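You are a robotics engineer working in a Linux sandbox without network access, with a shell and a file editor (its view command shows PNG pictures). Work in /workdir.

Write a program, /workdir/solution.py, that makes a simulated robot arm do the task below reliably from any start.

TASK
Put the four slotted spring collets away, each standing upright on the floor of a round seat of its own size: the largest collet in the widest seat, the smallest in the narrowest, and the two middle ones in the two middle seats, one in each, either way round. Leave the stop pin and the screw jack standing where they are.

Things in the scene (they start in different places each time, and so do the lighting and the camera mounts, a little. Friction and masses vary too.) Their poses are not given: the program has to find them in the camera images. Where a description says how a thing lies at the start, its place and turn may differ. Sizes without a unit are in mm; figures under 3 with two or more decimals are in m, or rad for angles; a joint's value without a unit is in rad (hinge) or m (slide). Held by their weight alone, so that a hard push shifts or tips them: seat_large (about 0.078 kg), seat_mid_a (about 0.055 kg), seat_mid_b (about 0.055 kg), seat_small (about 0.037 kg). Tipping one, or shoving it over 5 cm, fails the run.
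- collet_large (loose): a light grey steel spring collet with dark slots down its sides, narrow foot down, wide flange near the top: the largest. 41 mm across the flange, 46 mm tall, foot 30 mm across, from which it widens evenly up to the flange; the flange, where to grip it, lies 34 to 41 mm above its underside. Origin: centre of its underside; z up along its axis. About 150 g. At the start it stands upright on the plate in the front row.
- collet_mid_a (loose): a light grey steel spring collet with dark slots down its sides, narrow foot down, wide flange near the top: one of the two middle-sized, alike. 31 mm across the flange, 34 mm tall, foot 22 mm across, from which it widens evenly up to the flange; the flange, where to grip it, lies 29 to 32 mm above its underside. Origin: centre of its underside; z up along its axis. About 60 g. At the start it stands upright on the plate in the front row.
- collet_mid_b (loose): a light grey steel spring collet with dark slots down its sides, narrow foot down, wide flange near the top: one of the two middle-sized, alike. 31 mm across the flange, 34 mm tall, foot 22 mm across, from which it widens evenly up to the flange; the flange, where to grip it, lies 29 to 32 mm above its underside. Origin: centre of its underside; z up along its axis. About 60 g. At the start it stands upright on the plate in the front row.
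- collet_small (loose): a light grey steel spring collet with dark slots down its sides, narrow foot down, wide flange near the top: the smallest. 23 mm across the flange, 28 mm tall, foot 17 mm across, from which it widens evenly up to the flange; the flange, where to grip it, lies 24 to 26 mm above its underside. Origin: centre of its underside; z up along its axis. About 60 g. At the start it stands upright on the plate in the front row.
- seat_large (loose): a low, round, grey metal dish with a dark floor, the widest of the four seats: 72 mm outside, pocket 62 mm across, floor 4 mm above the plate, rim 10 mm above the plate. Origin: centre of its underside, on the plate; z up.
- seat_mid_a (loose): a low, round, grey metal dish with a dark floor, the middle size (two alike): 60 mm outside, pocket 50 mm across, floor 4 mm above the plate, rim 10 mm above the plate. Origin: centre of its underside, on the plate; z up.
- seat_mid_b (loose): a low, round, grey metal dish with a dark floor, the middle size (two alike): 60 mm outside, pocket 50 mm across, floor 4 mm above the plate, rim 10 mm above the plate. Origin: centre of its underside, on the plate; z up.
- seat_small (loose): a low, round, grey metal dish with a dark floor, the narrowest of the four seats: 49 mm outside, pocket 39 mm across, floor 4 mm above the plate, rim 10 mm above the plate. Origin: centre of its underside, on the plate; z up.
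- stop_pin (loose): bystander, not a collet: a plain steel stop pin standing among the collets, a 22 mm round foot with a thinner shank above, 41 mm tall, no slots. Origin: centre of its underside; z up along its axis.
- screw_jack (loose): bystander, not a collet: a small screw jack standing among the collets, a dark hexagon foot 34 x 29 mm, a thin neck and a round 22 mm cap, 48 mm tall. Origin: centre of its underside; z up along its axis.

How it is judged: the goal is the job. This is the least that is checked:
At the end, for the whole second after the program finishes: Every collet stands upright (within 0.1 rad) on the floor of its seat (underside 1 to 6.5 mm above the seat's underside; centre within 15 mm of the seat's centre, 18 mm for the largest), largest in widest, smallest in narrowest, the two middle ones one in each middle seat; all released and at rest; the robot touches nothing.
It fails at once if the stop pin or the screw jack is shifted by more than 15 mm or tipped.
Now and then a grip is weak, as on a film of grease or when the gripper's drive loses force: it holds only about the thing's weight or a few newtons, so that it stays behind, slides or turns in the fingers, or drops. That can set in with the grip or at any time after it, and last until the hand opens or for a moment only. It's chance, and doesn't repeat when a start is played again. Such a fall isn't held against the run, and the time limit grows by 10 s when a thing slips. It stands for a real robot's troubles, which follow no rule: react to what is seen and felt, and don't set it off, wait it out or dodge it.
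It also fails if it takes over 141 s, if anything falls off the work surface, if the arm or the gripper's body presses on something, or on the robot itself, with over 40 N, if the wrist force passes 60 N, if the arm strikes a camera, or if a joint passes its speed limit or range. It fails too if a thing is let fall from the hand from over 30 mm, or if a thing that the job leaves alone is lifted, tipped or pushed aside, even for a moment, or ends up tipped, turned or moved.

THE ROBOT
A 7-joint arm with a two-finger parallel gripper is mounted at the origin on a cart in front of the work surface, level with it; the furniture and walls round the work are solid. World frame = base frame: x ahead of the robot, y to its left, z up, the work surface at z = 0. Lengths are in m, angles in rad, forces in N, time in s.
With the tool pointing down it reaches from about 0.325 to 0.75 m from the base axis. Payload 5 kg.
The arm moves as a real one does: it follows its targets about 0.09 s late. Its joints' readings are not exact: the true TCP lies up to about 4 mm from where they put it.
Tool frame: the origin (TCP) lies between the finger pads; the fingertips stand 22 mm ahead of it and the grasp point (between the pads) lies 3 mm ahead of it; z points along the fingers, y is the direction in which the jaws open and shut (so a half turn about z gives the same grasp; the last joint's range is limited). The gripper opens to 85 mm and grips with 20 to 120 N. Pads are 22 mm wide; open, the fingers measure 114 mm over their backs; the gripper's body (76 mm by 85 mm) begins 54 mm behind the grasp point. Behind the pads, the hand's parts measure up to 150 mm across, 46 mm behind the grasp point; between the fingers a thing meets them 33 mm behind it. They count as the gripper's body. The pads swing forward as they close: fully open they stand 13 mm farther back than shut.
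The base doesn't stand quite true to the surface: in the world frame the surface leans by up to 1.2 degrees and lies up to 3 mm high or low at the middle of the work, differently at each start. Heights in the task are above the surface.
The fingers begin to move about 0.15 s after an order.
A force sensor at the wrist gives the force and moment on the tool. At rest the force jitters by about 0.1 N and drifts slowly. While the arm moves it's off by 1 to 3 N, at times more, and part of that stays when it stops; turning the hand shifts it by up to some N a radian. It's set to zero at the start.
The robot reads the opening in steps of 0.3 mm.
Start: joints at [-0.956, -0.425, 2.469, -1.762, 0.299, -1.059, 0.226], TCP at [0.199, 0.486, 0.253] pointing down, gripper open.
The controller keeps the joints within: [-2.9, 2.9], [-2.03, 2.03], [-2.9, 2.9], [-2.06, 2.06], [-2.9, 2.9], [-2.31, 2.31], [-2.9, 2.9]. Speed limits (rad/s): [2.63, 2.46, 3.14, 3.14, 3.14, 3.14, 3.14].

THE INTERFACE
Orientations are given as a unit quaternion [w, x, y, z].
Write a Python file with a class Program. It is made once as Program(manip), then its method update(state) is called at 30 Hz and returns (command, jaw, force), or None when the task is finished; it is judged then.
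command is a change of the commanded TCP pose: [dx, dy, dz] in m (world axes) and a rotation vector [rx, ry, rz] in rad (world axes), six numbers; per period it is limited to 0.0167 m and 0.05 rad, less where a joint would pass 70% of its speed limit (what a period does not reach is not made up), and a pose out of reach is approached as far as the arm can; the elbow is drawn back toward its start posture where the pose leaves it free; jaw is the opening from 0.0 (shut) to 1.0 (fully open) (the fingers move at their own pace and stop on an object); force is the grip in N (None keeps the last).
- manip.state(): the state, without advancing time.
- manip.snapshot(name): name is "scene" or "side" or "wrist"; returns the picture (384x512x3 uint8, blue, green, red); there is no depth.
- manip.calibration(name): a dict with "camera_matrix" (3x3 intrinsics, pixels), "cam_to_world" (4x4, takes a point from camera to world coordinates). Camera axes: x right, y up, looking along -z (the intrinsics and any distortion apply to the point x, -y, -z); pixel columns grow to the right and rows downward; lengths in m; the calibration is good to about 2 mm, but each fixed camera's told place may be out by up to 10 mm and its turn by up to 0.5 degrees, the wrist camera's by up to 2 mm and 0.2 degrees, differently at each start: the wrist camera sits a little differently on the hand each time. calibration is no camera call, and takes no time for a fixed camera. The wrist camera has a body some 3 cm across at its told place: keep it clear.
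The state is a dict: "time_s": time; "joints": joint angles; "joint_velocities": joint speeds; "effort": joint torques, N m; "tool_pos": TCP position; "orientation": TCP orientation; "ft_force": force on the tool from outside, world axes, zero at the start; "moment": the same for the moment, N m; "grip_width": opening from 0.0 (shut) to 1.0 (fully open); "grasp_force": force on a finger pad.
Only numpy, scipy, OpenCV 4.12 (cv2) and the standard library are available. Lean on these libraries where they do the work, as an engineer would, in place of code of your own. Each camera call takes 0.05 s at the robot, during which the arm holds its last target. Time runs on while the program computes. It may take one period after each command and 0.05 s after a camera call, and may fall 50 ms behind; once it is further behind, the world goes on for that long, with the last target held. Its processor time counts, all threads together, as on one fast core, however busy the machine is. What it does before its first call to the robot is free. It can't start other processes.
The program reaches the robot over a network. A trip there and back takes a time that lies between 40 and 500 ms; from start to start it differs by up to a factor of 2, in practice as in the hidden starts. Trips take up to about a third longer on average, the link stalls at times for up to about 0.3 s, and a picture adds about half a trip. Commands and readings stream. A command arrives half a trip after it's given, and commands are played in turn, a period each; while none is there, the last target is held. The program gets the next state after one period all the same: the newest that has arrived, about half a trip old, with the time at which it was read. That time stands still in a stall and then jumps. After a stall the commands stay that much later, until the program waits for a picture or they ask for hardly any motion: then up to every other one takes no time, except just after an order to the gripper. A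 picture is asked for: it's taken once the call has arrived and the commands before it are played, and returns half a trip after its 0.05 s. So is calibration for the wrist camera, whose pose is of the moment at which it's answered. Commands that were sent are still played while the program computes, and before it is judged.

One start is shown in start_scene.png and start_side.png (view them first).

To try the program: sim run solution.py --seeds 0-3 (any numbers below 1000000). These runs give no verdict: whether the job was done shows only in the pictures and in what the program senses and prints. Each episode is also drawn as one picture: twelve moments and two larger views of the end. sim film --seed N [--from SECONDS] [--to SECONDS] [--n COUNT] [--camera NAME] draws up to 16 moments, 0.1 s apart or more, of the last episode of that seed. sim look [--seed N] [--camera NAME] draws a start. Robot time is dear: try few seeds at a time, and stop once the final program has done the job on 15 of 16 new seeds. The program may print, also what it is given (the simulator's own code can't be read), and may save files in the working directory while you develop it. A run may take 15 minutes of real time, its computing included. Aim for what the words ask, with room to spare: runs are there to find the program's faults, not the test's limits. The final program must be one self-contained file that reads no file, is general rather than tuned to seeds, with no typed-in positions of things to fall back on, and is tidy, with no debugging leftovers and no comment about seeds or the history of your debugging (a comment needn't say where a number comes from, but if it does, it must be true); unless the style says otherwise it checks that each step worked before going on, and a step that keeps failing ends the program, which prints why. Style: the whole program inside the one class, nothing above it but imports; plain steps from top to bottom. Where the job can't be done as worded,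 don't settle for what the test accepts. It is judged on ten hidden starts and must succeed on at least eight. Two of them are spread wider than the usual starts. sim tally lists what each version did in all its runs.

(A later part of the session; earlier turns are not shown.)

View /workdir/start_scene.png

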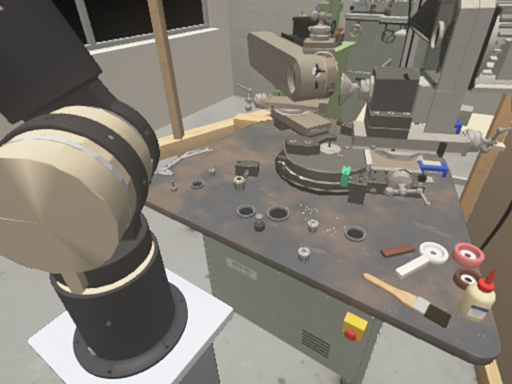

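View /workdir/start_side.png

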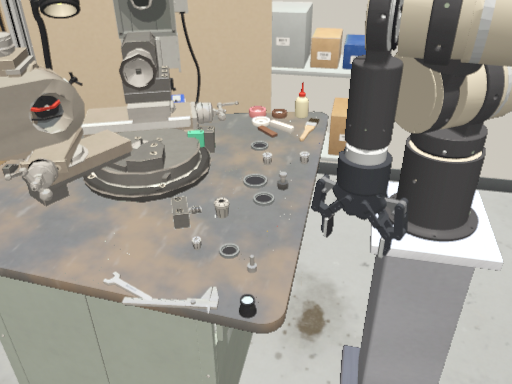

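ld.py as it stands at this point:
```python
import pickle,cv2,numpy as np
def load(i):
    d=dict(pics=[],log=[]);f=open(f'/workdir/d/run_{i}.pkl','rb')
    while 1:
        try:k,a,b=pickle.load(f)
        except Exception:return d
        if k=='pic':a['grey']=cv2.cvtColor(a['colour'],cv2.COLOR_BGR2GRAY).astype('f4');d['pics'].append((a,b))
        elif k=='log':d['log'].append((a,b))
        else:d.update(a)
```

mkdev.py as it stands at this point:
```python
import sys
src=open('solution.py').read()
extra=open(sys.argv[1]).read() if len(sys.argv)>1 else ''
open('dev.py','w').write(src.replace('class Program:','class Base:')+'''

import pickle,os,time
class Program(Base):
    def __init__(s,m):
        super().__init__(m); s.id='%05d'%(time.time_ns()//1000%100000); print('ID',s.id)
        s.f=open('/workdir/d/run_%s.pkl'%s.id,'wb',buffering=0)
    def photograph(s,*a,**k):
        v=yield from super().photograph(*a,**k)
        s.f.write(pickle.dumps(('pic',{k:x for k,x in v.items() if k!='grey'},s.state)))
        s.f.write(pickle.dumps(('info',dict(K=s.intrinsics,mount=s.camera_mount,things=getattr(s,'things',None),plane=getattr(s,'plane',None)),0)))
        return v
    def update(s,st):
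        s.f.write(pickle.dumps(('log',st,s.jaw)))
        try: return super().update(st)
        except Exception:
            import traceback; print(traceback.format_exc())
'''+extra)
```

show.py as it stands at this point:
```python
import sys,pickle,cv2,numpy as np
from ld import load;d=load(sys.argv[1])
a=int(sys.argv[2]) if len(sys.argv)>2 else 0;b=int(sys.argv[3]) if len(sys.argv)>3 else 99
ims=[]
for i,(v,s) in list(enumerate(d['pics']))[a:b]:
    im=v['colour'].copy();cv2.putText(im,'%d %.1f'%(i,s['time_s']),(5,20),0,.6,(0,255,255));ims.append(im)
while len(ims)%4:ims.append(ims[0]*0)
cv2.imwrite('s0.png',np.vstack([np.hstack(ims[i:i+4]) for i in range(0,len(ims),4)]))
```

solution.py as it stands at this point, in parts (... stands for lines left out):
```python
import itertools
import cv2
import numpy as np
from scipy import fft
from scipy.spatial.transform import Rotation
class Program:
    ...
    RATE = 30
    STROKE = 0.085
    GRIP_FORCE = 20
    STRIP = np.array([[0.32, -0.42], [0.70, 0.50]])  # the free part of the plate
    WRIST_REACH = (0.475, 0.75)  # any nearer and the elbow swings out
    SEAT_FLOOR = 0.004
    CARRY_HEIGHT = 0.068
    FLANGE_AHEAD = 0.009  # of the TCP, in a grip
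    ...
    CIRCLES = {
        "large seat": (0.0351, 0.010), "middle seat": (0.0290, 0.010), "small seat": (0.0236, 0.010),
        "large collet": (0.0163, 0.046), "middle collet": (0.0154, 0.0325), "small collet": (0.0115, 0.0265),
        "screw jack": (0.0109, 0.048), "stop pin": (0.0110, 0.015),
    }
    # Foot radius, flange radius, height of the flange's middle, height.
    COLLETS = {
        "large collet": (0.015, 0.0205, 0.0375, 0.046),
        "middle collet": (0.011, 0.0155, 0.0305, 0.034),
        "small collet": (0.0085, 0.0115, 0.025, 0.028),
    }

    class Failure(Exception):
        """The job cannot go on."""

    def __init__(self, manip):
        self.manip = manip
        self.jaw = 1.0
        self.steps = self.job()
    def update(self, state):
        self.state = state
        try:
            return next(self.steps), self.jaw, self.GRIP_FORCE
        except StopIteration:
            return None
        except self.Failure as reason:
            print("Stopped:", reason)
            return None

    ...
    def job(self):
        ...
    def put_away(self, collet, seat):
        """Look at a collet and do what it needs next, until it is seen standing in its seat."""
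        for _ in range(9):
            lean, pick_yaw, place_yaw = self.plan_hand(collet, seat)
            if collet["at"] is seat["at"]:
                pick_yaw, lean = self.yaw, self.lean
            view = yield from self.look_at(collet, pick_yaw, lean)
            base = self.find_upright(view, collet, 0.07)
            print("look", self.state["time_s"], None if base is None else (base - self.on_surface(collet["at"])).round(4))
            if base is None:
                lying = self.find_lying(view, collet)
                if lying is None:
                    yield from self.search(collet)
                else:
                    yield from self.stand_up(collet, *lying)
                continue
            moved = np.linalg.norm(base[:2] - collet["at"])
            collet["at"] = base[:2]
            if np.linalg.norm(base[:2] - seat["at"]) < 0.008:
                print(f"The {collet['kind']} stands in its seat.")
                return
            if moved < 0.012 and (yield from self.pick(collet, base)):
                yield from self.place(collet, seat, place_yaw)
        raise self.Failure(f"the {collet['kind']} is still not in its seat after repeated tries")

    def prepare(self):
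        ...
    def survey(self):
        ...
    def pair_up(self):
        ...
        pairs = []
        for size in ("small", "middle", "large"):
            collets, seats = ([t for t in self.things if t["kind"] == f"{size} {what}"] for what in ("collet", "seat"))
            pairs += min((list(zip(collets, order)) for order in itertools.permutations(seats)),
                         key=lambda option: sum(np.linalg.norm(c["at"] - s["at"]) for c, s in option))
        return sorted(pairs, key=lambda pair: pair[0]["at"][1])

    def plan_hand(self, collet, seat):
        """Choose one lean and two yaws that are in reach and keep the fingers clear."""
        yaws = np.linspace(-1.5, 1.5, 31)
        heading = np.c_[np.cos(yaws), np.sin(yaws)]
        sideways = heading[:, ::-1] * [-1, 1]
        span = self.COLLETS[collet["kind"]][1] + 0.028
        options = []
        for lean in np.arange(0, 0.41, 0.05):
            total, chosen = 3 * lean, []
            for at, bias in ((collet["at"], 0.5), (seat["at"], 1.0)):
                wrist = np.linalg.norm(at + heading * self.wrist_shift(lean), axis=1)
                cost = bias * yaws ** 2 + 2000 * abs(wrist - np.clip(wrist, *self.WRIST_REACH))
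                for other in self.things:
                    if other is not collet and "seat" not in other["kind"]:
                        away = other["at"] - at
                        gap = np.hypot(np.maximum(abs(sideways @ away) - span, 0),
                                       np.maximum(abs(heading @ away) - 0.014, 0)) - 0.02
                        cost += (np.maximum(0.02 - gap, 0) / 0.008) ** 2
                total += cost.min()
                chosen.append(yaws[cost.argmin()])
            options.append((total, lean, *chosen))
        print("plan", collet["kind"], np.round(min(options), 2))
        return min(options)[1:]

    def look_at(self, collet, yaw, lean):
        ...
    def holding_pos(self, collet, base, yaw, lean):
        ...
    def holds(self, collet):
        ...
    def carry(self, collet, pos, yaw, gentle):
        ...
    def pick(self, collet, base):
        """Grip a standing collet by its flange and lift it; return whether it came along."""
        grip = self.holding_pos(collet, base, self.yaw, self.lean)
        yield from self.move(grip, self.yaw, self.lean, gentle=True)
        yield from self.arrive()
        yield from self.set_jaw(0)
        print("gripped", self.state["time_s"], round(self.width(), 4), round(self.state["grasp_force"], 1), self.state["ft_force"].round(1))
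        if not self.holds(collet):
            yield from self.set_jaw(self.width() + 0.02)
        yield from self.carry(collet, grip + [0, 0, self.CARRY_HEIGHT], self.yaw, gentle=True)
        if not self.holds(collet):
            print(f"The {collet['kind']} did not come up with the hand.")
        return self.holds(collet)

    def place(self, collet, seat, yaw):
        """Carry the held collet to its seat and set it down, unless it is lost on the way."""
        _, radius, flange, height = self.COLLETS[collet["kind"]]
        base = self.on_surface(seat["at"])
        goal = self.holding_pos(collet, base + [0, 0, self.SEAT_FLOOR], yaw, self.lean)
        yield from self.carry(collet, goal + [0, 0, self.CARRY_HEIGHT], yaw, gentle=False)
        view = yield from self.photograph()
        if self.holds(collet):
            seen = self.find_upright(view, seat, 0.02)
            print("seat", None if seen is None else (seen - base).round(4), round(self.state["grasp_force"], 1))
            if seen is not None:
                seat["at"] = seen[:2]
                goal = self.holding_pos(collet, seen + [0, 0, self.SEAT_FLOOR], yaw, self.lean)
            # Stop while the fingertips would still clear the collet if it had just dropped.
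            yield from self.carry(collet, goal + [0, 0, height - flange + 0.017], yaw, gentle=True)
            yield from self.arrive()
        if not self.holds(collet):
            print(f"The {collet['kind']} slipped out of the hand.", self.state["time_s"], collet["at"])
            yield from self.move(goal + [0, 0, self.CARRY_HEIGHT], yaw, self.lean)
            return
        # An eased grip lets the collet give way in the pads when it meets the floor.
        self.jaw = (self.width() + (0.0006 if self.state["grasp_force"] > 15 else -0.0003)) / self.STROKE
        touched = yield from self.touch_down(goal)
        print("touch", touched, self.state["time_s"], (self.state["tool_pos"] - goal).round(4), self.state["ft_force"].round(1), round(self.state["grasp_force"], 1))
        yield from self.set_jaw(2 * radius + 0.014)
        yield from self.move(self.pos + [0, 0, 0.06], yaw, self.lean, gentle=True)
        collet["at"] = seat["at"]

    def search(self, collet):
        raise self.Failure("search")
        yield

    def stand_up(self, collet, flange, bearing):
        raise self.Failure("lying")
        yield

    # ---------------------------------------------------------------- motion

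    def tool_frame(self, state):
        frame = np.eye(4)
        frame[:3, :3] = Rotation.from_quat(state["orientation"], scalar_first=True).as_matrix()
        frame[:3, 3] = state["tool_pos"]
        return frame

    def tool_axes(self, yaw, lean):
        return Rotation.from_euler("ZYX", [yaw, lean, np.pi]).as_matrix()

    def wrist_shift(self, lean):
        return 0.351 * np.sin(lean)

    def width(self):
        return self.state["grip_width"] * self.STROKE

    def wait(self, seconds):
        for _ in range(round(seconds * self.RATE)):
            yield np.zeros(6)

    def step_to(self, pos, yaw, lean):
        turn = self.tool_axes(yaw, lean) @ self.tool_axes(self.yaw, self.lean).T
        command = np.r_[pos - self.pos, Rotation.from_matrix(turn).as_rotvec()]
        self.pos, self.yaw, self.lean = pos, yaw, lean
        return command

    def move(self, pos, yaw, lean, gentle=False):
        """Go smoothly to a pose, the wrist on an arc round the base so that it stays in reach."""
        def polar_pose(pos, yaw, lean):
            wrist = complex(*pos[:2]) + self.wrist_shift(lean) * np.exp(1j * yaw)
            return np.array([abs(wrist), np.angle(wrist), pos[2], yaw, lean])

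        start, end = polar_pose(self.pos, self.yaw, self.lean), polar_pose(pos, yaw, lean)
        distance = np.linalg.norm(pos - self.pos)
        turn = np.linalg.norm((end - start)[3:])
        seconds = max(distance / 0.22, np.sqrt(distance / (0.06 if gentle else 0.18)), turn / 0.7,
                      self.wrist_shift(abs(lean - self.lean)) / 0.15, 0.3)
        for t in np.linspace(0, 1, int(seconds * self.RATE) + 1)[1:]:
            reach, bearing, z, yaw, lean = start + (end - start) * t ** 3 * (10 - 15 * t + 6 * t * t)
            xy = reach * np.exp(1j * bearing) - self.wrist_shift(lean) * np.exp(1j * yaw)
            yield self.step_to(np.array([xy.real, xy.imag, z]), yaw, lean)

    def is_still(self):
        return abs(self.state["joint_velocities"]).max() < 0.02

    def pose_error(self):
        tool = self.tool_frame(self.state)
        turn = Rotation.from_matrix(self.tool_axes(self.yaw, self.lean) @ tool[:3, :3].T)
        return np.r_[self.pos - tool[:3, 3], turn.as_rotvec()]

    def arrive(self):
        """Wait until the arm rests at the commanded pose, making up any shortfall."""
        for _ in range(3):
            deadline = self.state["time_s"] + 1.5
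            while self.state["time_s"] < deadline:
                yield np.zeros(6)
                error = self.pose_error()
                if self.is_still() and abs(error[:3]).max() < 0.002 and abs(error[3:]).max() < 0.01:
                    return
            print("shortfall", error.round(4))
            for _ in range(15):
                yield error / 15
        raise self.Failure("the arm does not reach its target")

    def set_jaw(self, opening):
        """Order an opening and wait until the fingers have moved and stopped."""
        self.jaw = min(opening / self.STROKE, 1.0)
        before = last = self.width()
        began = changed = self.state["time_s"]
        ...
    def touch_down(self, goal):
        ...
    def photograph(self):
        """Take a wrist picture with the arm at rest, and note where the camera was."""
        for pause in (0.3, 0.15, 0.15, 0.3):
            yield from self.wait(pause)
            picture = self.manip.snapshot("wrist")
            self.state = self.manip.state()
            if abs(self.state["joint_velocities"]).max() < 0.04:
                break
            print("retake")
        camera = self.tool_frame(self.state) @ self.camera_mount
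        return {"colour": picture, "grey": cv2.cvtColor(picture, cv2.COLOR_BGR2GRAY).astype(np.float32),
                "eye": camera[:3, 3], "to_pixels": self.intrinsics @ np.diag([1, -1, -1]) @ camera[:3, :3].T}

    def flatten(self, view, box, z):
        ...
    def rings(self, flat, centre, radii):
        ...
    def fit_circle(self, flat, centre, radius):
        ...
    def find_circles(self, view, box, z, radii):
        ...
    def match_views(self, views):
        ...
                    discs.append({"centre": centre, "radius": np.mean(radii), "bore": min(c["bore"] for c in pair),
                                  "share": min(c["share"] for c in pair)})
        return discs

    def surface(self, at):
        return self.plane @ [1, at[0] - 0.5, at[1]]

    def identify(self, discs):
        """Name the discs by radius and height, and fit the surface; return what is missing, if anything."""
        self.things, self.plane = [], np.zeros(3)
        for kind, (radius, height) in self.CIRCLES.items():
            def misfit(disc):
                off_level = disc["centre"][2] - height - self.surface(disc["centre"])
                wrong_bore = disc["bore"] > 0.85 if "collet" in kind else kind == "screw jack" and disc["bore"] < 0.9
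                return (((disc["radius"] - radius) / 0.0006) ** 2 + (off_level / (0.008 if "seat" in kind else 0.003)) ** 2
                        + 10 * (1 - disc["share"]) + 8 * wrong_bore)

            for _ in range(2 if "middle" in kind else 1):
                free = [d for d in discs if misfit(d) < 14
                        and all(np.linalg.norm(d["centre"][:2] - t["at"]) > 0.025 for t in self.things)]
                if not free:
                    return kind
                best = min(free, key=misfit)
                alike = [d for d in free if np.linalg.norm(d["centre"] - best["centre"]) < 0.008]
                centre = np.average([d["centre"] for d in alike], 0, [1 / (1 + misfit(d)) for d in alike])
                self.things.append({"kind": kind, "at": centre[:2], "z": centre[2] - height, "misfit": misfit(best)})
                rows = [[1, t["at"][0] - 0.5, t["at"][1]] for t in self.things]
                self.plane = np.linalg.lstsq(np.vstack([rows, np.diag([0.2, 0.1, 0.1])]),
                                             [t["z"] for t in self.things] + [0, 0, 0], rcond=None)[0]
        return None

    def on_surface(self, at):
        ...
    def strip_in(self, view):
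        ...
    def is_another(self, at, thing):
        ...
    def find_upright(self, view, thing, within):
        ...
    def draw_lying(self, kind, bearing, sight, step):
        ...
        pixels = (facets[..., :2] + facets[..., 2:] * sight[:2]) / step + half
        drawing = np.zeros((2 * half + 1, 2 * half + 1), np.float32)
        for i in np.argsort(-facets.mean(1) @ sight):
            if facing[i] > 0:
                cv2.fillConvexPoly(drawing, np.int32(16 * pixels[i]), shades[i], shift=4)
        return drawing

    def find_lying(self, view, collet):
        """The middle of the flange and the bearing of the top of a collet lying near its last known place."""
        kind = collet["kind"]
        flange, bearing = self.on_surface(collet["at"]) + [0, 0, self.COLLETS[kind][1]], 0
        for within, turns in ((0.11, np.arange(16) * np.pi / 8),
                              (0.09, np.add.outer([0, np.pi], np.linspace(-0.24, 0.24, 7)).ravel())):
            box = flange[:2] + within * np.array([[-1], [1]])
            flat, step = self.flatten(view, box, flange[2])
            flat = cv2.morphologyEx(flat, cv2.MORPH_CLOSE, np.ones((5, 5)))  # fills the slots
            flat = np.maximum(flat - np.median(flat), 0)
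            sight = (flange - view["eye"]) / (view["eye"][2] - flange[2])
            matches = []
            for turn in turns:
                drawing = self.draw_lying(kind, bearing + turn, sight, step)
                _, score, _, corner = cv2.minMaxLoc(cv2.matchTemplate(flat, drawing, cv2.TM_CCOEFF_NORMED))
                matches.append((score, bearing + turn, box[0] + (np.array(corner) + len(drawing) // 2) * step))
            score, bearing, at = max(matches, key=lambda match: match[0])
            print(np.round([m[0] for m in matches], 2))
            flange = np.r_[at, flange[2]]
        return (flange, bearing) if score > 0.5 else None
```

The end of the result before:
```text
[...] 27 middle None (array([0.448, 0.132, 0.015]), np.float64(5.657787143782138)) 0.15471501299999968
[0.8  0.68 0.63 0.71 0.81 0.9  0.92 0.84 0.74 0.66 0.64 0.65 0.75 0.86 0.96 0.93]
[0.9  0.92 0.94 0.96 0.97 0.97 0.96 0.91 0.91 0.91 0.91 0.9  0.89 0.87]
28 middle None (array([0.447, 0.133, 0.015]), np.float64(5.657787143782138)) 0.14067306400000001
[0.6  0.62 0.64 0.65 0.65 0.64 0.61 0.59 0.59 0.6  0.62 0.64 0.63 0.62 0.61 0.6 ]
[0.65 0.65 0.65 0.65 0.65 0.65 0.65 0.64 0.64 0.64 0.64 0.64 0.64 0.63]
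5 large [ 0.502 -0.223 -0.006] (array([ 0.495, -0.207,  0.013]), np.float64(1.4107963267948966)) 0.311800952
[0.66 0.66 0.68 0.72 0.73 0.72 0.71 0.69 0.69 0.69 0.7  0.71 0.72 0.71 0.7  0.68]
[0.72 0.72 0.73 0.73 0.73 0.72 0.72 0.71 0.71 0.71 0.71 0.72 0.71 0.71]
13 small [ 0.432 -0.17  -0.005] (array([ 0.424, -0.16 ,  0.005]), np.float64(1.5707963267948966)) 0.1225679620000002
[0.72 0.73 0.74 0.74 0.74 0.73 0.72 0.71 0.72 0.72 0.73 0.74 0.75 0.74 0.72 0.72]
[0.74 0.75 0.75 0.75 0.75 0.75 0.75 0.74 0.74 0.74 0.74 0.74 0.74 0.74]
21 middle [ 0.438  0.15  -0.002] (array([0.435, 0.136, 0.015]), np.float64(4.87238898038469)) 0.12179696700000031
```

```bash
cd /workdir; cat > t4.py <<'E'
from ld import *
from solution import Program
np.set_printoptions(precision=3,suppress=True,linewidth=200)
d=load('20380');P=Program(None);P.intrinsics=d['K'];P.plane=d['plane'];P.things=d['things']
def hp(x,s):return cv2.GaussianBlur(x,(0,0),1)-cv2.GaussianBlur(x,(0,0),s)
V={'plain':lambda x:x,'sat':lambda x:np.tanh(x*2.5),'hp':lambda x:hp(x,4),'sathp':lambda x:hp(np.tanh(x*2),4),'sathp8':lambda x:hp(np.tanh(x*2),8)}
for name,f_ in V.items():
  print(name)
  for i,k,f,b in ((11,'large',(.513,-.203,.013),1.15),(12,'large',(.513,-.203,.013),1.15),(19,'small',(.438,-.167,.005),.35),(20,'small',(.438,-.167,.005),.35),(27,'middle',(.449,.132,.015),-.63),(28,'middle',(.449,.132,.015),-.63),(32,'small',(.438,-.167,.005),.35),(33,'small',(.438,-.167,.005),.35),(31,'middle',(.449,.132,.015),-.63),(13,'small',(.438,-.167,.005),.35)):
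    v=d['pics'][i][0];f=np.array(f);sight=(f-v['eye'])/(v['eye'][2]-f[2]);w=.07 if k=='large' else .06
    fl,step=P.flatten(v,f[:2]+np.array([[-w],[w]]),f[2])
    fl=cv2.morphologyEx(fl,cv2.MORPH_CLOSE,np.ones((5,5) if i<30 else (3,3)));fl=f_(np.maximum(fl-np.median(fl),0)/50)
    T=np.linspace(-.5,.5,11)
    sc=np.array([[cv2.matchTemplate(fl,f_(P.draw_lying(k+' collet',b+t+o,sight,step)),cv2.TM_CCOEFF_NORMED).max() for t in T] for o in (0,np.pi)])
    print(' ',i,k,sc.max(1),round(b+T[sc[0].argmax()],2))
E
python3 t4.py
```

```text
plain
  11 large [0.944 0.745] 1.05
  12 large [0.95  0.688] 1.05
  19 small [0.862 0.896] 0.35
  20 small [0.861 0.895] 0.25
  27 middle [0.94  0.865] -0.63
  28 middle [0.968 0.784] -0.63
  32 small [0.797 0.855] 0.35
  33 small [0.865 0.88 ] 0.45
  31 middle [0.922 0.814] -0.63
  13 small [0.693 0.701] 0.85
sat
  11 large [0.865 0.68 ] 1.05
  12 large [0.845 0.626] 1.05
  19 small [0.692 0.801] 0.35
  20 small [0.719 0.827] 0.25
  27 middle [0.929 0.85 ] -0.63
  28 middle [0.95  0.764] -0.63
  32 small [0.643 0.772] 0.35
  33 small [0.68  0.812] 0.45
  31 middle [0.913 0.793] -0.63
  13 small [0.572 0.655] 0.85
hp
  11 large [0.598 0.127] 1.05
  12 large [0.73 0.11] 1.05
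  19 small [0.616 0.534] 0.35
  20 small [0.619 0.514] 0.25
  27 middle [0.624 0.299] -0.63
  28 middle [0.799 0.189] -0.63
  32 small [0.689 0.633] 0.35
  33 small [0.772 0.721] 0.45
  31 middle [0.73  0.377] -0.63
  13 small [0.309 0.273] 0.15
sathp
  11 large [0.474 0.147] 1.05
  12 large [0.594 0.112] 1.05
  19 small [0.587 0.521] 0.35
  20 small [0.621 0.523] 0.25
  27 middle [0.681 0.334] -0.63
  28 middle [0.745 0.224] -0.63
  32 small [0.627 0.596] 0.35
  33 small [0.686 0.693] 0.45
  31 middle [0.761 0.364] -0.63
  13 small [0.242 0.227] 0.05
sathp8
  11 large [0.642 0.191] 0.95
  12 large [0.736 0.177] 1.05
  19 small [0.697 0.685] 0.35
  20 small [0.713 0.663] 0.25
  27 middle [0.778 0.519] -0.63
  28 middle [0.859 0.293] -0.63
  32 small [0.774 0.774] 0.35
  33 small [0.821 0.837] 0.45
  31 middle [0.873 0.619] -0.63
  13 small [0.346 0.341] 0.85
```

```bash
cd /workdir; python3 - <<'E'
s=open('t4.py').read()
s=s.replace("for name,f_ in V.items():","""def M(fl,dr):
    m=cv2.dilate((dr>0).astype('u1'),cv2.getStructuringElement(2,(13,13)))
    return np.nan_to_num(cv2.matchTemplate(fl,f_(dr),cv2.TM_CCOEFF_NORMED,mask=m),posinf=0).max()
del V['sat'],V['sathp'];V['hp8']=lambda x:hp(x,8)
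for name,f_ in V.items():""")
s=s.replace("cv2.matchTemplate(fl,f_(P.draw_lying(k+' collet',b+t+o,sight,step)),cv2.TM_CCOEFF_NORMED).max()","M(fl,P.draw_lying(k+' collet',b+t+o,sight,step))").replace("w=.07 if k=='large' else .06","w=.1")
open('t4.py','w').write(s)
E
time python3 t4.py
```

```text
plain
  11 large [0.927 0.811] 1.05
  12 large [0.946 0.754] 1.05
  19 small [0.898 0.849] 0.35
  20 small [0.903 0.84 ] 0.35
  27 middle [0.901 0.814] -0.63
  28 middle [0.945 0.859] -0.63
  32 small [0.871 0.816] 0.35
  33 small [0.882 0.849] 0.35
  31 middle [0.897 0.821] -0.63
  13 small [0.566 0.634] 0.55
hp
  11 large [0.671 0.532] 1.05
  12 large [0.812 0.381] 1.05
  19 small [0.679 0.545] 0.25
  20 small [0.688 0.527] 0.25
  27 middle [0.627 0.416] -0.63
  28 middle [0.809 0.508] -0.63
  32 small [0.762 0.618] 0.35
  33 small [0.798 0.721] 0.35
  31 middle [0.728 0.54 ] -0.63
  13 small [0.473 0.419] 0.85
sathp8
  11 large [0.726 0.543] 0.95
  12 large [0.797 0.325] 1.05
  19 small [0.795 0.706] 0.35
  20 small [0.791 0.676] 0.25
  27 middle [0.777 0.607] -0.63
  28 middle [0.865 0.489] -0.63
  32 small [0.863 0.78 ] 0.35
  33 small [0.873 0.828] 0.45
  31 middle [0.871 0.73 ] -0.63
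  13 small [0.515 0.473] 0.85
hp8
  11 large [0.817 0.577] 1.05
  12 large [0.9   0.421] 1.05
  19 small [0.826 0.722] 0.35
  20 small [0.807 0.684] 0.25
  27 middle [0.754 0.562] -0.63
  28 middle [0.894 0.638] -0.63
  32 small [0.896 0.816] 0.35
  33 small [0.906 0.868] 0.35
  31 middle [0.866 0.731] -0.63
  13 small [0.492 0.461] 0.85

real	0m55.561s
user	0m54.469s
sys	0m1.781s
```

```bash
cd /workdir; python3 - <<'E'
s=open('solution.py').read()
a=s.index("    def find_lying(self")
s=s[:a]+'''    def find_lying(self, view, collet):
        """The middle of the flange and the bearing of the top of a collet lying near its last known place."""
        def detail(picture):
            return cv2.GaussianBlur(picture, (0, 0), 1) - cv2.GaussianBlur(picture, (0, 0), 8)

        kind = collet["kind"]
        foot, radius, length, _ = self.COLLETS[kind]
        flange, bearing = self.on_surface(collet["at"]) + [0, 0, radius], 0
        rough = (0.06, np.arange(16) * np.pi / 8, False)
        fine = (length + 0.003, np.add.outer([0, np.pi], np.linspace(-0.4, 0.4, 9)).ravel(), True)
        for within, turns, outline_only in (rough, fine):
            box = flange[:2] + (within + length + foot) * np.array([[-1], [1]])
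            flat, step = self.flatten(view, box, flange[2])
            flat = cv2.morphologyEx(flat, cv2.MORPH_CLOSE, np.ones((5, 5)))  # fills the slots
            flat = detail(np.maximum(flat - np.median(flat), 0))
            sight = (flange - view["eye"]) / (view["eye"][2] - flange[2])
            matches = []
            for turn in turns:
                drawing = self.draw_lying(kind, bearing + turn, sight, step)
                mask = cv2.dilate(np.uint8(drawing > 0), np.ones((11, 11))) if outline_only else None
                scores = cv2.matchTemplate(flat, detail(drawing), cv2.TM_CCOEFF_NORMED, mask=mask)
                _, score, _, corner = cv2.minMaxLoc(np.nan_to_num(scores, posinf=0))
                at = box[0] + (np.array(corner) + len(drawing) // 2) * step
                matches.append((0 if self.is_another(at, collet) else score, bearing + turn, at))
            score, bearing, at = max(matches, key=lambda match: match[0])
            flange = np.r_[at, flange[2]]
        print("lying", kind, round(score, 2), flange.round(4), round(bearing, 2))
        return (flange, bearing) if score > 0.62 else None

    def find_newcomer(self, before, after, collet):
        """Where the largest new bright patch is between two pictures from one survey station, or None."""
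        box, z = self.strip_in(before), self.surface(before["eye"][:2]) + 0.015
        old, step = self.flatten(before, box, z)
        new = cv2.resize(self.flatten(after, box, z)[0], old.shape[::-1])
        gain = cv2.morphologyEx(new, cv2.MORPH_CLOSE, np.ones((3, 3))) - cv2.dilate(old, np.ones((3, 3)))
        patches = cv2.morphologyEx(np.uint8(gain > 20), cv2.MORPH_OPEN, np.ones((4, 4)))
        _, _, stats, centres = cv2.connectedComponentsWithStats(patches)
        found = [(area, box[0] + centre * step) for area, centre in zip(stats[1:, cv2.CC_STAT_AREA], centres[1:])
                 if area * step ** 2 > 0.4 * self.COLLETS[collet["kind"]][1] ** 2
                 and not self.is_another(box[0] + centre * step, collet)]
        print("newcomers", found)
        return max(found, key=lambda patch: patch[0])[1] if found else None
'''
a=s.index("    def search(self");b=s.index("    # ---------------------------------------------------------------- motion")
s=s[:a]+'''    def search(self, collet):
        """Find a lost collet by what has changed since the survey."""
        self.jaw = 0.0
        for pos, before in sorted(self.stations[:5], key=lambda station: abs(station[1]["eye"][1] - collet["at"][1])):
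            yield from self.move(pos, 0, 0)
            at = self.find_newcomer(before, (yield from self.photograph()), collet)
            if at is not None:
                collet["at"] = at
                return
        raise self.Failure(f"the {collet['kind']} is nowhere to be seen")

    def stand_up(self, collet, flange, bearing):
        """Pinch a lying collet lightly by its flange and raise that end, so that it swings upright."""
        foot, radius, length, _ = self.COLLETS[collet["kind"]]
        collet["at"] = flange[:2]
        yaw, lean = self.align_hand(flange[:2], bearing)
        lying = self.find_lying((yield from self.look_at(collet, yaw, lean)), collet)
        if lying is None or np.linalg.norm(lying[0] - flange) > 0.01:
            return False
        flange, bearing = lying
        yaw, lean = self.align_hand(flange[:2], bearing)
        depth = min(radius - 0.0045, 0.013)
        grip = flange - (0.022 - depth) * self.tool_axes(yaw, lean)[:, 2]
        yield from self.move(grip + [0, 0, 0.018], yaw, lean, gentle=True)
        yield from self.arrive()
        if (yield from self.touch_down(grip + [0, 0, 0.004])):
            print("touched")
            yield from self.move(self.pos + [0, 0, 0.004], yaw, lean)
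        yield from self.set_jaw(0)
        print("pinched", round(self.width(), 4), self.state["ft_force"].round(1))
        yield from self.photograph()
        if self.holds(collet):
            yield from self.ease_grip(self.PINCH[collet["kind"]])
            start, toward_top = self.pos, np.array([np.cos(bearing), np.sin(bearing), 0])
            arm = np.hypot(length, foot)
            first, last = np.arcsin(radius / arm), np.arctan2(length, foot)
            for angle in first + (last - first) * (1 - np.cos(np.linspace(0, np.pi, 50))) / 2:
                yield self.step_to(start + arm * ((np.cos(angle) - np.cos(first)) * toward_top
                                                  + [0, 0, np.sin(angle) - np.sin(first)]), yaw, lean)
            yield from self.photograph()
            yield from self.move(self.pos + [0, 0, 0.012], yaw, lean, gentle=True)
            yield from self.wait(0.4)
            print("pivoted", round(self.width(), 4), self.state["grasp_force"])
            self.jaw = 0.0
            yield from self.wait(0.3)
        yield from self.carry(collet, self.pos + [0, 0, self.CARRY_HEIGHT - 0.012], yaw, gentle=True)
        return self.holds(collet)

    def align_hand(self, at, bearing):
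        """The yaw and lean that put the jaws across a collet lying along a bearing."""
        outward = np.arctan2(at[1], at[0])
        yaw = outward + (bearing - outward + np.pi / 2) % np.pi - np.pi / 2
        heading = np.array([np.cos(yaw), np.sin(yaw)])
        for lean in np.arange(0, 0.31, 0.05):
            if np.linalg.norm(at + heading * self.wrist_shift(lean)) > self.WRIST_REACH[0]:
                break
        return yaw, lean

    def ease_grip(self, force):
        """Open the jaws by fractions of a millimetre until the pads press with about the given force."""
        def squeeze(force):
            return 0.0015 * (force / 20) ** 0.6

        opening = self.width()
        for _ in range(6):
            opening += 0.85 * (squeeze(self.state["grasp_force"]) - squeeze(force))
            self.jaw = opening / self.STROKE
            yield from self.wait(self.trip + 0.3)
            print("ease", round(self.state["grasp_force"], 2), end=" ")
            if abs(self.state["grasp_force"] / force - 1) < 0.25:
                return

'''+s[b:]
s=s.replace('''                else:
                    yield from self.stand_up(collet, *lying)
''','''                elif (yield from self.stand_up(collet, *lying)):
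                    yield from self.place(collet, seat, self.plan_hand(collet, seat, [self.lean])[2])
''')
s=s.replace("def plan_hand(self, collet, seat):","def plan_hand(self, collet, seat, leans=np.arange(0, 0.41, 0.05)):").replace("        for lean in np.arange(0, 0.41, 0.05):\n            total","        for lean in leans:\n            total")
s=s.replace("    class Failure",'''    PINCH = {"large collet": 1.5, "middle collet": 0.7, "small collet": 0.7}

    class Failure''')
s=s.replace('''            picture = self.manip.snapshot("wrist")
            self.state = self.manip.state()
''','''            asked = self.state["time_s"]
            picture = self.manip.snapshot("wrist")
            self.state = self.manip.state()
            self.trip = np.clip(self.state["time_s"] - asked, 0.1, 0.8)
''')
# surface from weighted levels
a=s.index('                self.things.append({"kind"');b=s.index("        return None\n",a)
s=s[:a]+'''                self.things.append({"kind": kind, "at": centre[:2], "misfit": misfit(best)})
                self.note_level(centre - [0, 0, height], 0.3)
'''+s[b:]
s=s.replace("self.things, self.plane = [], np.zeros(3)","self.things, self.levels, self.plane = [], [], np.zeros(3)")
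s=s.replace('''    def identify(self''','''    def note_level(self, point, weight):
        """Refit the surface with one more point on it; without evidence it is taken to be level."""
        self.levels.append(weight * np.array([1, point[0] - 0.5, point[1], point[2]]))
        rows = np.vstack([self.levels, np.c_[np.diag([0.06, 0.04, 0.04]), np.zeros(3)]])
        self.plane = np.linalg.lstsq(rows[:, :3], rows[:, 3], rcond=None)[0]

    def identify(self''')
s=s.replace('''                seat["at"] = seen[:2]
''','''                seat["at"] = seen[:2]
                self.note_level(seen, 0.7)
''')
s=s.replace('''        grip = self.holding_pos(collet, base, self.yaw, self.lean)
''','''        if all(np.linalg.norm(base[:2] - t["at"]) > 0.04 for t in self.things if "seat" in t["kind"]):
            self.note_level(base, 1.0)
        grip = self.holding_pos(collet, base, self.yaw, self.lean)
''')
open('solution.py','w').write(s)
E
cat > x2.py <<'E'
    done=set()
    def place(s,c,seat,yaw):
        if id(c) in s.done or len(s.done)>=3:
            yield from super().place(c,seat,yaw); return
        s.done.add(id(c))
        p=s.pos-[0,0,s.CARRY_HEIGHT]; yaw=(1.0,0.3,-0.6)[len(s.done)-1]
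        yield from s.move(p+[0,0,.06],yaw,0.8)
        yield from s.move(p,yaw,0.8,gentle=True)
        yield from s.set_jaw(0.07)
        yield from s.move(p+[0,0,.09],yaw,0.8)
E
python3 mkdev.py x2.py; time sim run dev.py --seeds 3
```

```text
seed 3: ran (127.09 s, 3.01 s of it while the program computed)
  peaks (forces smoothed over 0.04 s; joint_speed as a share of its limit): {'wrist_N': 26.72, 'joint_speed': 0.62}
  printed:
    ID 02716
    retake
    [-0.0033  0.0024  0.0167] 8.8917 None [([0.547, 0.292], 0.8), ([0.57, 0.011], 0.7), ([0.454, -0.0], 0.3), ([0.483, -0.124], 0.5), ([0.501, -0.221], 1.3), ([0.46, 0.24], 0.3), ([0.436, 0.151], 0.4), ([0.43, -0.168], 0.4), ([0.39, -0.223], 0.3), ([0.473, 0.314], 1.8)]
    plan large collet [0. 0. 0. 0.]
    look 10.5333 [ 0.0013 -0.0018  0.0009]
    gripped 12.3333 0.0395 17.7 [-4.4  1.2 25.9]
    plan large collet [0. 0. 0. 0.]
    look 19.925 None
    lying large collet 0.8 [ 0.5079 -0.209   0.0142] 1.08
    lying large collet 0.92 [ 0.5088 -0.2106  0.0145] 0.98
    pinched 0.0395 [-0.5 -0.   2.4]
    ease 0.0 ease 1.09 ease 1.59 pivoted 0.0401 1.1203002180286603
    plan large collet [0. 0. 0. 0.]
    seat [ 0.0001  0.0003 -0.0026] 21.3
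    shortfall [-0.0001  0.     -0.      0.0001 -0.0001  0.0001]
    touch True 43.2417 [0.0002 0.     0.001 ] [ 1.5 -0.2  3.7] 3.1
    plan large collet [0. 0. 0. 0.]
    look 45.6667 [0.0004 0.0002 0.0037]
    The large collet stands in its seat.
    plan small collet [0.2  0.05 0.3  0.  ]
    look 48.3583 [ 0.0016 -0.0033  0.0004]
    gripped 50.2583 0.021 19.0 [-2.   4.2 19.9]
    plan small collet [0.17 0.05 0.2  0.  ]
    look 57.5167 None
    lying small collet 0.81 [ 0.438  -0.1676  0.0062] 0.29
    lying small collet 0.8 [ 0.4372 -0.1684  0.0062] 0.29
    pinched 0.021 [-0.4 -0.1  6. ]
    ease 3.07 ease 1.35 ease 0.91 ease 0.78 pivoted 0.0225 0.7524056603870122
    plan small collet [ 4.76  0.05 -0.6   0.  ]
    seat None 19.6
    touch True 73.9833 [-0.0011 -0.0006  0.0049] [-2.4  1.2 17.4] 8.6
    plan small collet [0. 0. 0. 0.]
    look 76.4417 [-0.0025  0.0003  0.0049]
    The small collet stands in its seat.
    plan middle collet [0.3 0.1 0.  0. ]
    look 78.2667 [ 0.0008 -0.002  -0.0012]
    gripped 80.1333 0.029 18.5 [-1.5  0.4 22.2]
    plan middle collet [0.3 0.1 0.  0. ]
    look 87.275 None
    lying middle collet 0.76 [0.452  0.1471 0.0134] 5.79
    lying middle collet 0.76 [0.4518 0.1475 0.0134] 5.79
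    pinched 0.0287 [-0.5 -0.6 10.8]
    ease 4.58 ease 1.71 ease 1.03 ease 0.83 pivoted 0.0302 0.8459652710007504
    plan middle collet [62.91  0.    0.    0.  ]
    seat [ 0.0019 -0.0022  0.0015] 19.8
    touch True 104.4167 [-0.0013 -0.0021  0.0026] [-0.1  0.7  3.5] 10.5
    plan middle collet [0.3 0.1 0.  0. ]
    look 106.875 [0.003  0.0018 0.0061]
    The middle collet stands in its seat.
    plan middle collet [0.18 0.   0.6  0.  ]
    look 108.5667 [ 0.0004 -0.0005 -0.0013]
    shortfall [-0.     -0.     -0.     -0.0001  0.     -0.    ]
    shortfall [ 0.  0.  0.  0. -0. -0.]
    gripped 115.4667 0.029 19.1 [-0.6 -0.1  7.6]
    seat [ 0.002  -0.0026  0.0024] 19.8
    shortfall [-0.  0.  0.  0. -0.  0.]
    touch True 123.3 [ 0.0001 -0.0001 -0.0003] [-0.  -0.2  7.3] 8.0
    plan middle collet [0. 0. 0. 0.]
    look 125.725 [-0.0002  0.0001  0.0062]
    The middle collet stands in its seat.
    done 125.725
seed 3 drawn, picture: /workdir/pics/film_16_3.png
1 run

real	5m35.746s
user	0m0.060s
sys	0m0.010s
```

```bash
cd /workdir; python3 show.py 02716 6 30;  python3 - <<'E'
from ld import *
np.set_printoptions(precision=3,suppress=True,linewidth=200)
d=load('02716')
for s,j in d['log'][::4]:
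    if 110.3<s['time_s']<113:print(round(s['time_s'],2),s['tool_pos']*1e3,s['joint_velocities'],s['joints'])
E
```

View /workdir/s0.png

```text
110.33 [460.482 239.308  37.346] [-0.013  0.016  0.029 -0.006 -0.042  0.017  0.037] [-1.769 -0.925  2.533 -1.856  0.86  -0.647 -0.372]
110.47 [460.431 239.23   37.347] [-0.012  0.02   0.034 -0.004 -0.038  0.019  0.035] [-1.771 -0.923  2.537 -1.856  0.855 -0.644 -0.367]
110.6 [460.418 239.32   37.468] [-0.012  0.018  0.031 -0.003 -0.038  0.018  0.034] [-1.772 -0.92   2.541 -1.857  0.849 -0.642 -0.363]
110.73 [460.402 239.286  37.464] [-0.009  0.016  0.028 -0.003 -0.039  0.017  0.035] [-1.773 -0.918  2.545 -1.858  0.844 -0.64  -0.358]
110.87 [460.373 239.207  37.396] [-0.011  0.015  0.029 -0.004 -0.034  0.015  0.034] [-1.775 -0.916  2.548 -1.858  0.84  -0.638 -0.353]
111.0 [460.369 239.179  37.375] [-0.011  0.015  0.027 -0.006 -0.035  0.013  0.035] [-1.776 -0.914  2.552 -1.859  0.835 -0.636 -0.349]
111.13 [460.375 239.192  37.394] [-0.009  0.015  0.026 -0.002 -0.035  0.016  0.029] [-1.778 -0.912  2.556 -1.859  0.83  -0.634 -0.345]
111.27 [460.36  239.277  37.488] [-0.004  0.006  0.01  -0.002 -0.021  0.008  0.025] [-1.778 -0.91   2.557 -1.859  0.828 -0.633 -0.342]
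111.4 [460.406 239.093  37.33 ] [-0.011  0.012  0.031 -0.004 -0.031  0.014  0.032] [-1.779 -0.909  2.56  -1.86   0.824 -0.631 -0.338]
111.53 [460.279 239.171  37.282] [-0.01   0.015  0.023 -0.003 -0.033  0.015  0.03 ] [-1.781 -0.907  2.564 -1.86   0.819 -0.63  -0.334]
111.67 [460.391 239.192  37.434] [-0.009  0.016  0.024 -0.005 -0.034  0.013  0.03 ] [-1.782 -0.905  2.567 -1.861  0.815 -0.628 -0.33 ]
111.8 [460.381 239.198  37.432] [-0.01   0.012  0.024 -0.003 -0.033  0.014  0.029] [-1.783 -0.903  2.57  -1.861  0.811 -0.626 -0.326]
111.93 [460.353 239.165  37.366] [-0.008  0.011  0.021 -0.002 -0.03   0.011  0.026] [-1.784 -0.902  2.573 -1.862  0.807 -0.625 -0.322]
112.07 [460.347 239.15   37.345] [-0.01   0.012  0.023 -0.005 -0.03   0.011  0.028] [-1.786 -0.9    2.576 -1.862  0.803 -0.623 -0.319]
112.2 [460.357 239.17   37.368] [-0.009  0.013  0.02  -0.003 -0.03   0.014  0.028] [-1.787 -0.898  2.579 -1.862  0.799 -0.622 -0.315]
112.33 [460.366 239.172  37.382] [-0.009  0.01   0.02  -0.003 -0.029  0.01   0.026] [-1.788 -0.897  2.582 -1.863  0.795 -0.62  -0.311]
112.47 [460.358 239.178  37.375] [-0.009  0.011  0.023  0.    -0.029  0.011  0.027] [-1.789 -0.895  2.585 -1.863  0.791 -0.619 -0.308]
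112.6 [460.357 239.166  37.365] [-0.007  0.012  0.019 -0.005 -0.026  0.01   0.025] [-1.79  -0.894  2.588 -1.864  0.787 -0.617 -0.304]
112.73 [460.361 239.17   37.372] [-0.009  0.011  0.019 -0.004 -0.027  0.008  0.025] [-1.791 -0.892  2.59  -1.864  0.783 -0.616 -0.301]
112.87 [460.358 239.167  37.373] [-0.008  0.013  0.018 -0.004 -0.024  0.01   0.024] [-1.792 -0.891  2.593 -1.864  0.78  -0.615 -0.297]
```

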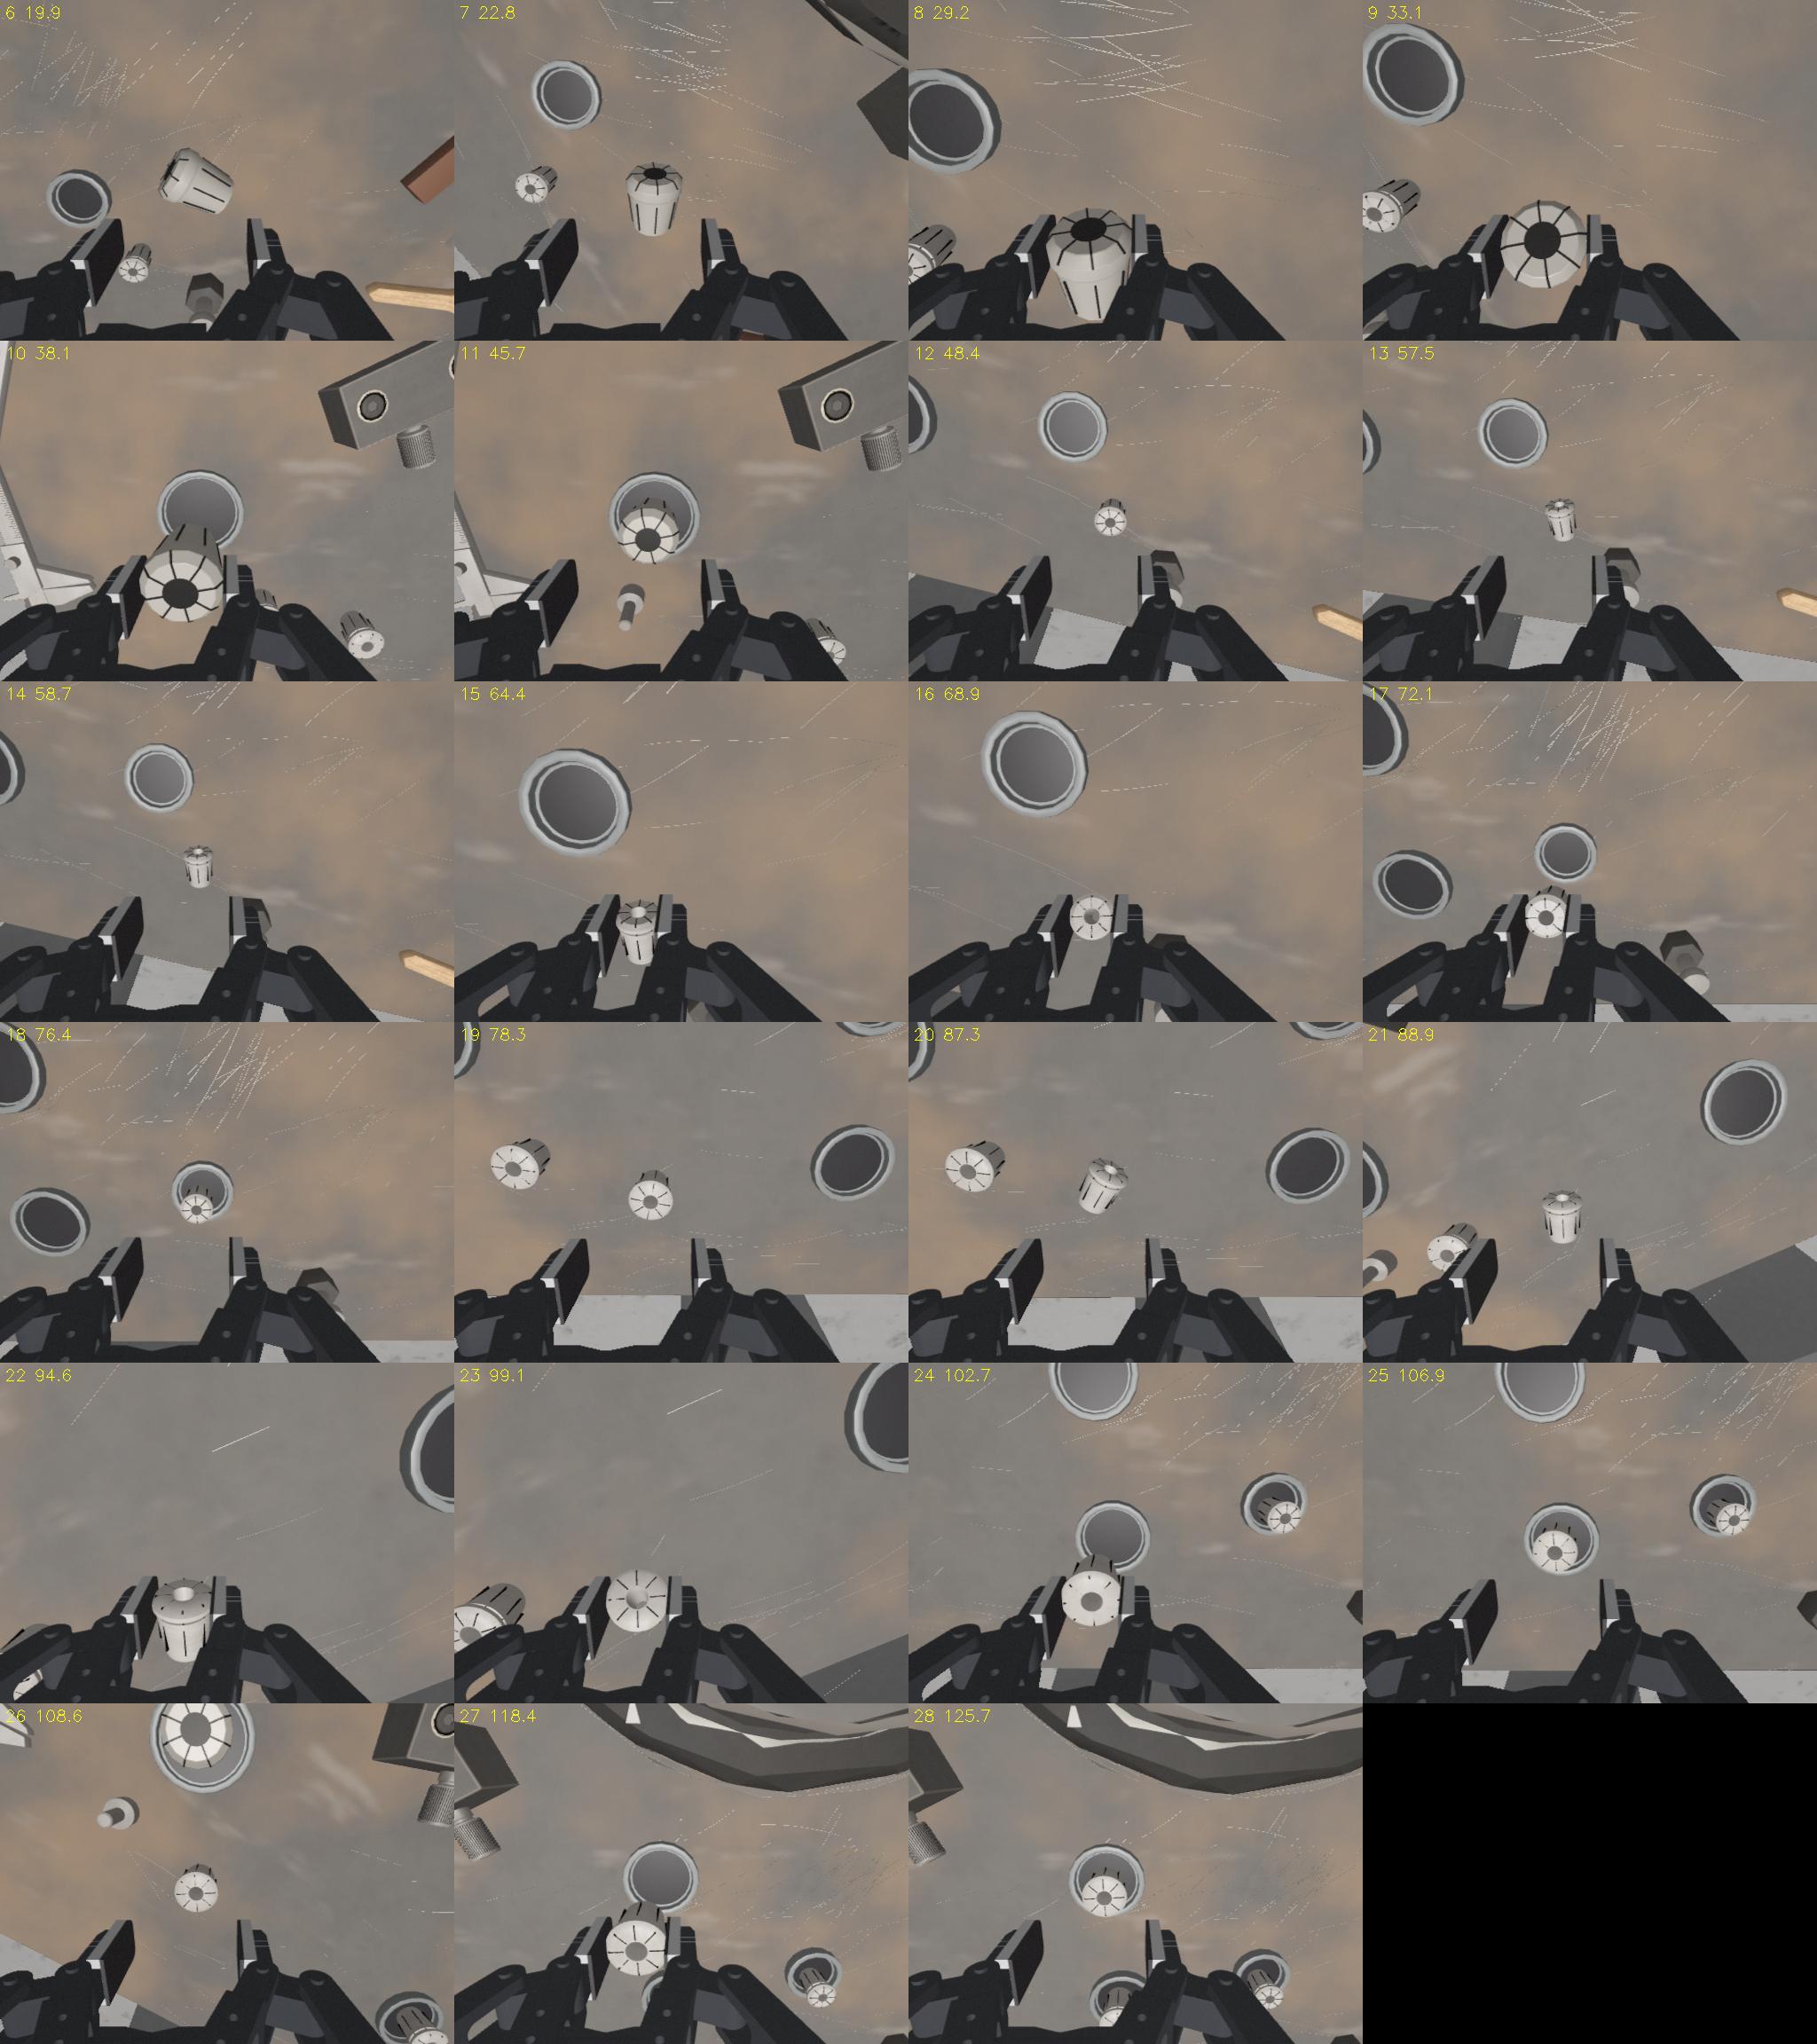

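```bash
cd /workdir; cat > t5.py <<'E'
from ld import *
from solution import Program
import time
rows=[]
for i in ('44377','06138'):
    d=load(i);P=Program(None);P.intrinsics=d['K'];P.plane=d['plane']
    th=load(i)['things'];t=time.process_time()
    X,Y=np.meshgrid(*(np.arange(a,b,.003) for a,b in P.STRIP.T))
    pts=np.dstack([X,Y,P.surface([X,Y][0:0]+[0.5,0])+P.plane[1]*(X-.5)+P.plane[2]*Y+.025])
    seen=np.zeros(X.shape);odd=np.zeros(X.shape)
    for v,_ in d['pics'][:5]:
        g=cv2.morphologyEx(v['grey'].astype('u1'),cv2.MORPH_OPEN,np.ones((3,3)))
        m=cv2.absdiff(g,cv2.medianBlur(g,101))>22
        m=cv2.morphologyEx(m.astype('u1'),cv2.MORPH_CLOSE,np.ones((7,7)))
        p=(pts-v['eye'])@v['to_pixels'].T
        m=cv2.remap(m,np.float32(p[...,:2]/p[...,2:]),None,cv2.INTER_NEAREST,borderValue=2)
        seen+=m<2;odd+=m==1
    occ=(odd==seen)&(seen>1);print(time.process_time()-t)
    v=d['pics'][2][0];p=(pts-v['eye'])@v['to_pixels'].T
    im=cv2.remap(v['colour'],np.float32(p[...,:2]/p[...,2:]),None,cv2.INTER_LINEAR);im[occ,2]=255
    rows.append(cv2.resize(im.transpose(1,0,2)[::-1,::-1],None,fx=4,fy=4,interpolation=0))
cv2.imwrite('z.png',np.vstack(rows))
E
python3 t5.py
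```

View /workdir/z.png

```text
0.05786190000000002
0.06229995200000005
```

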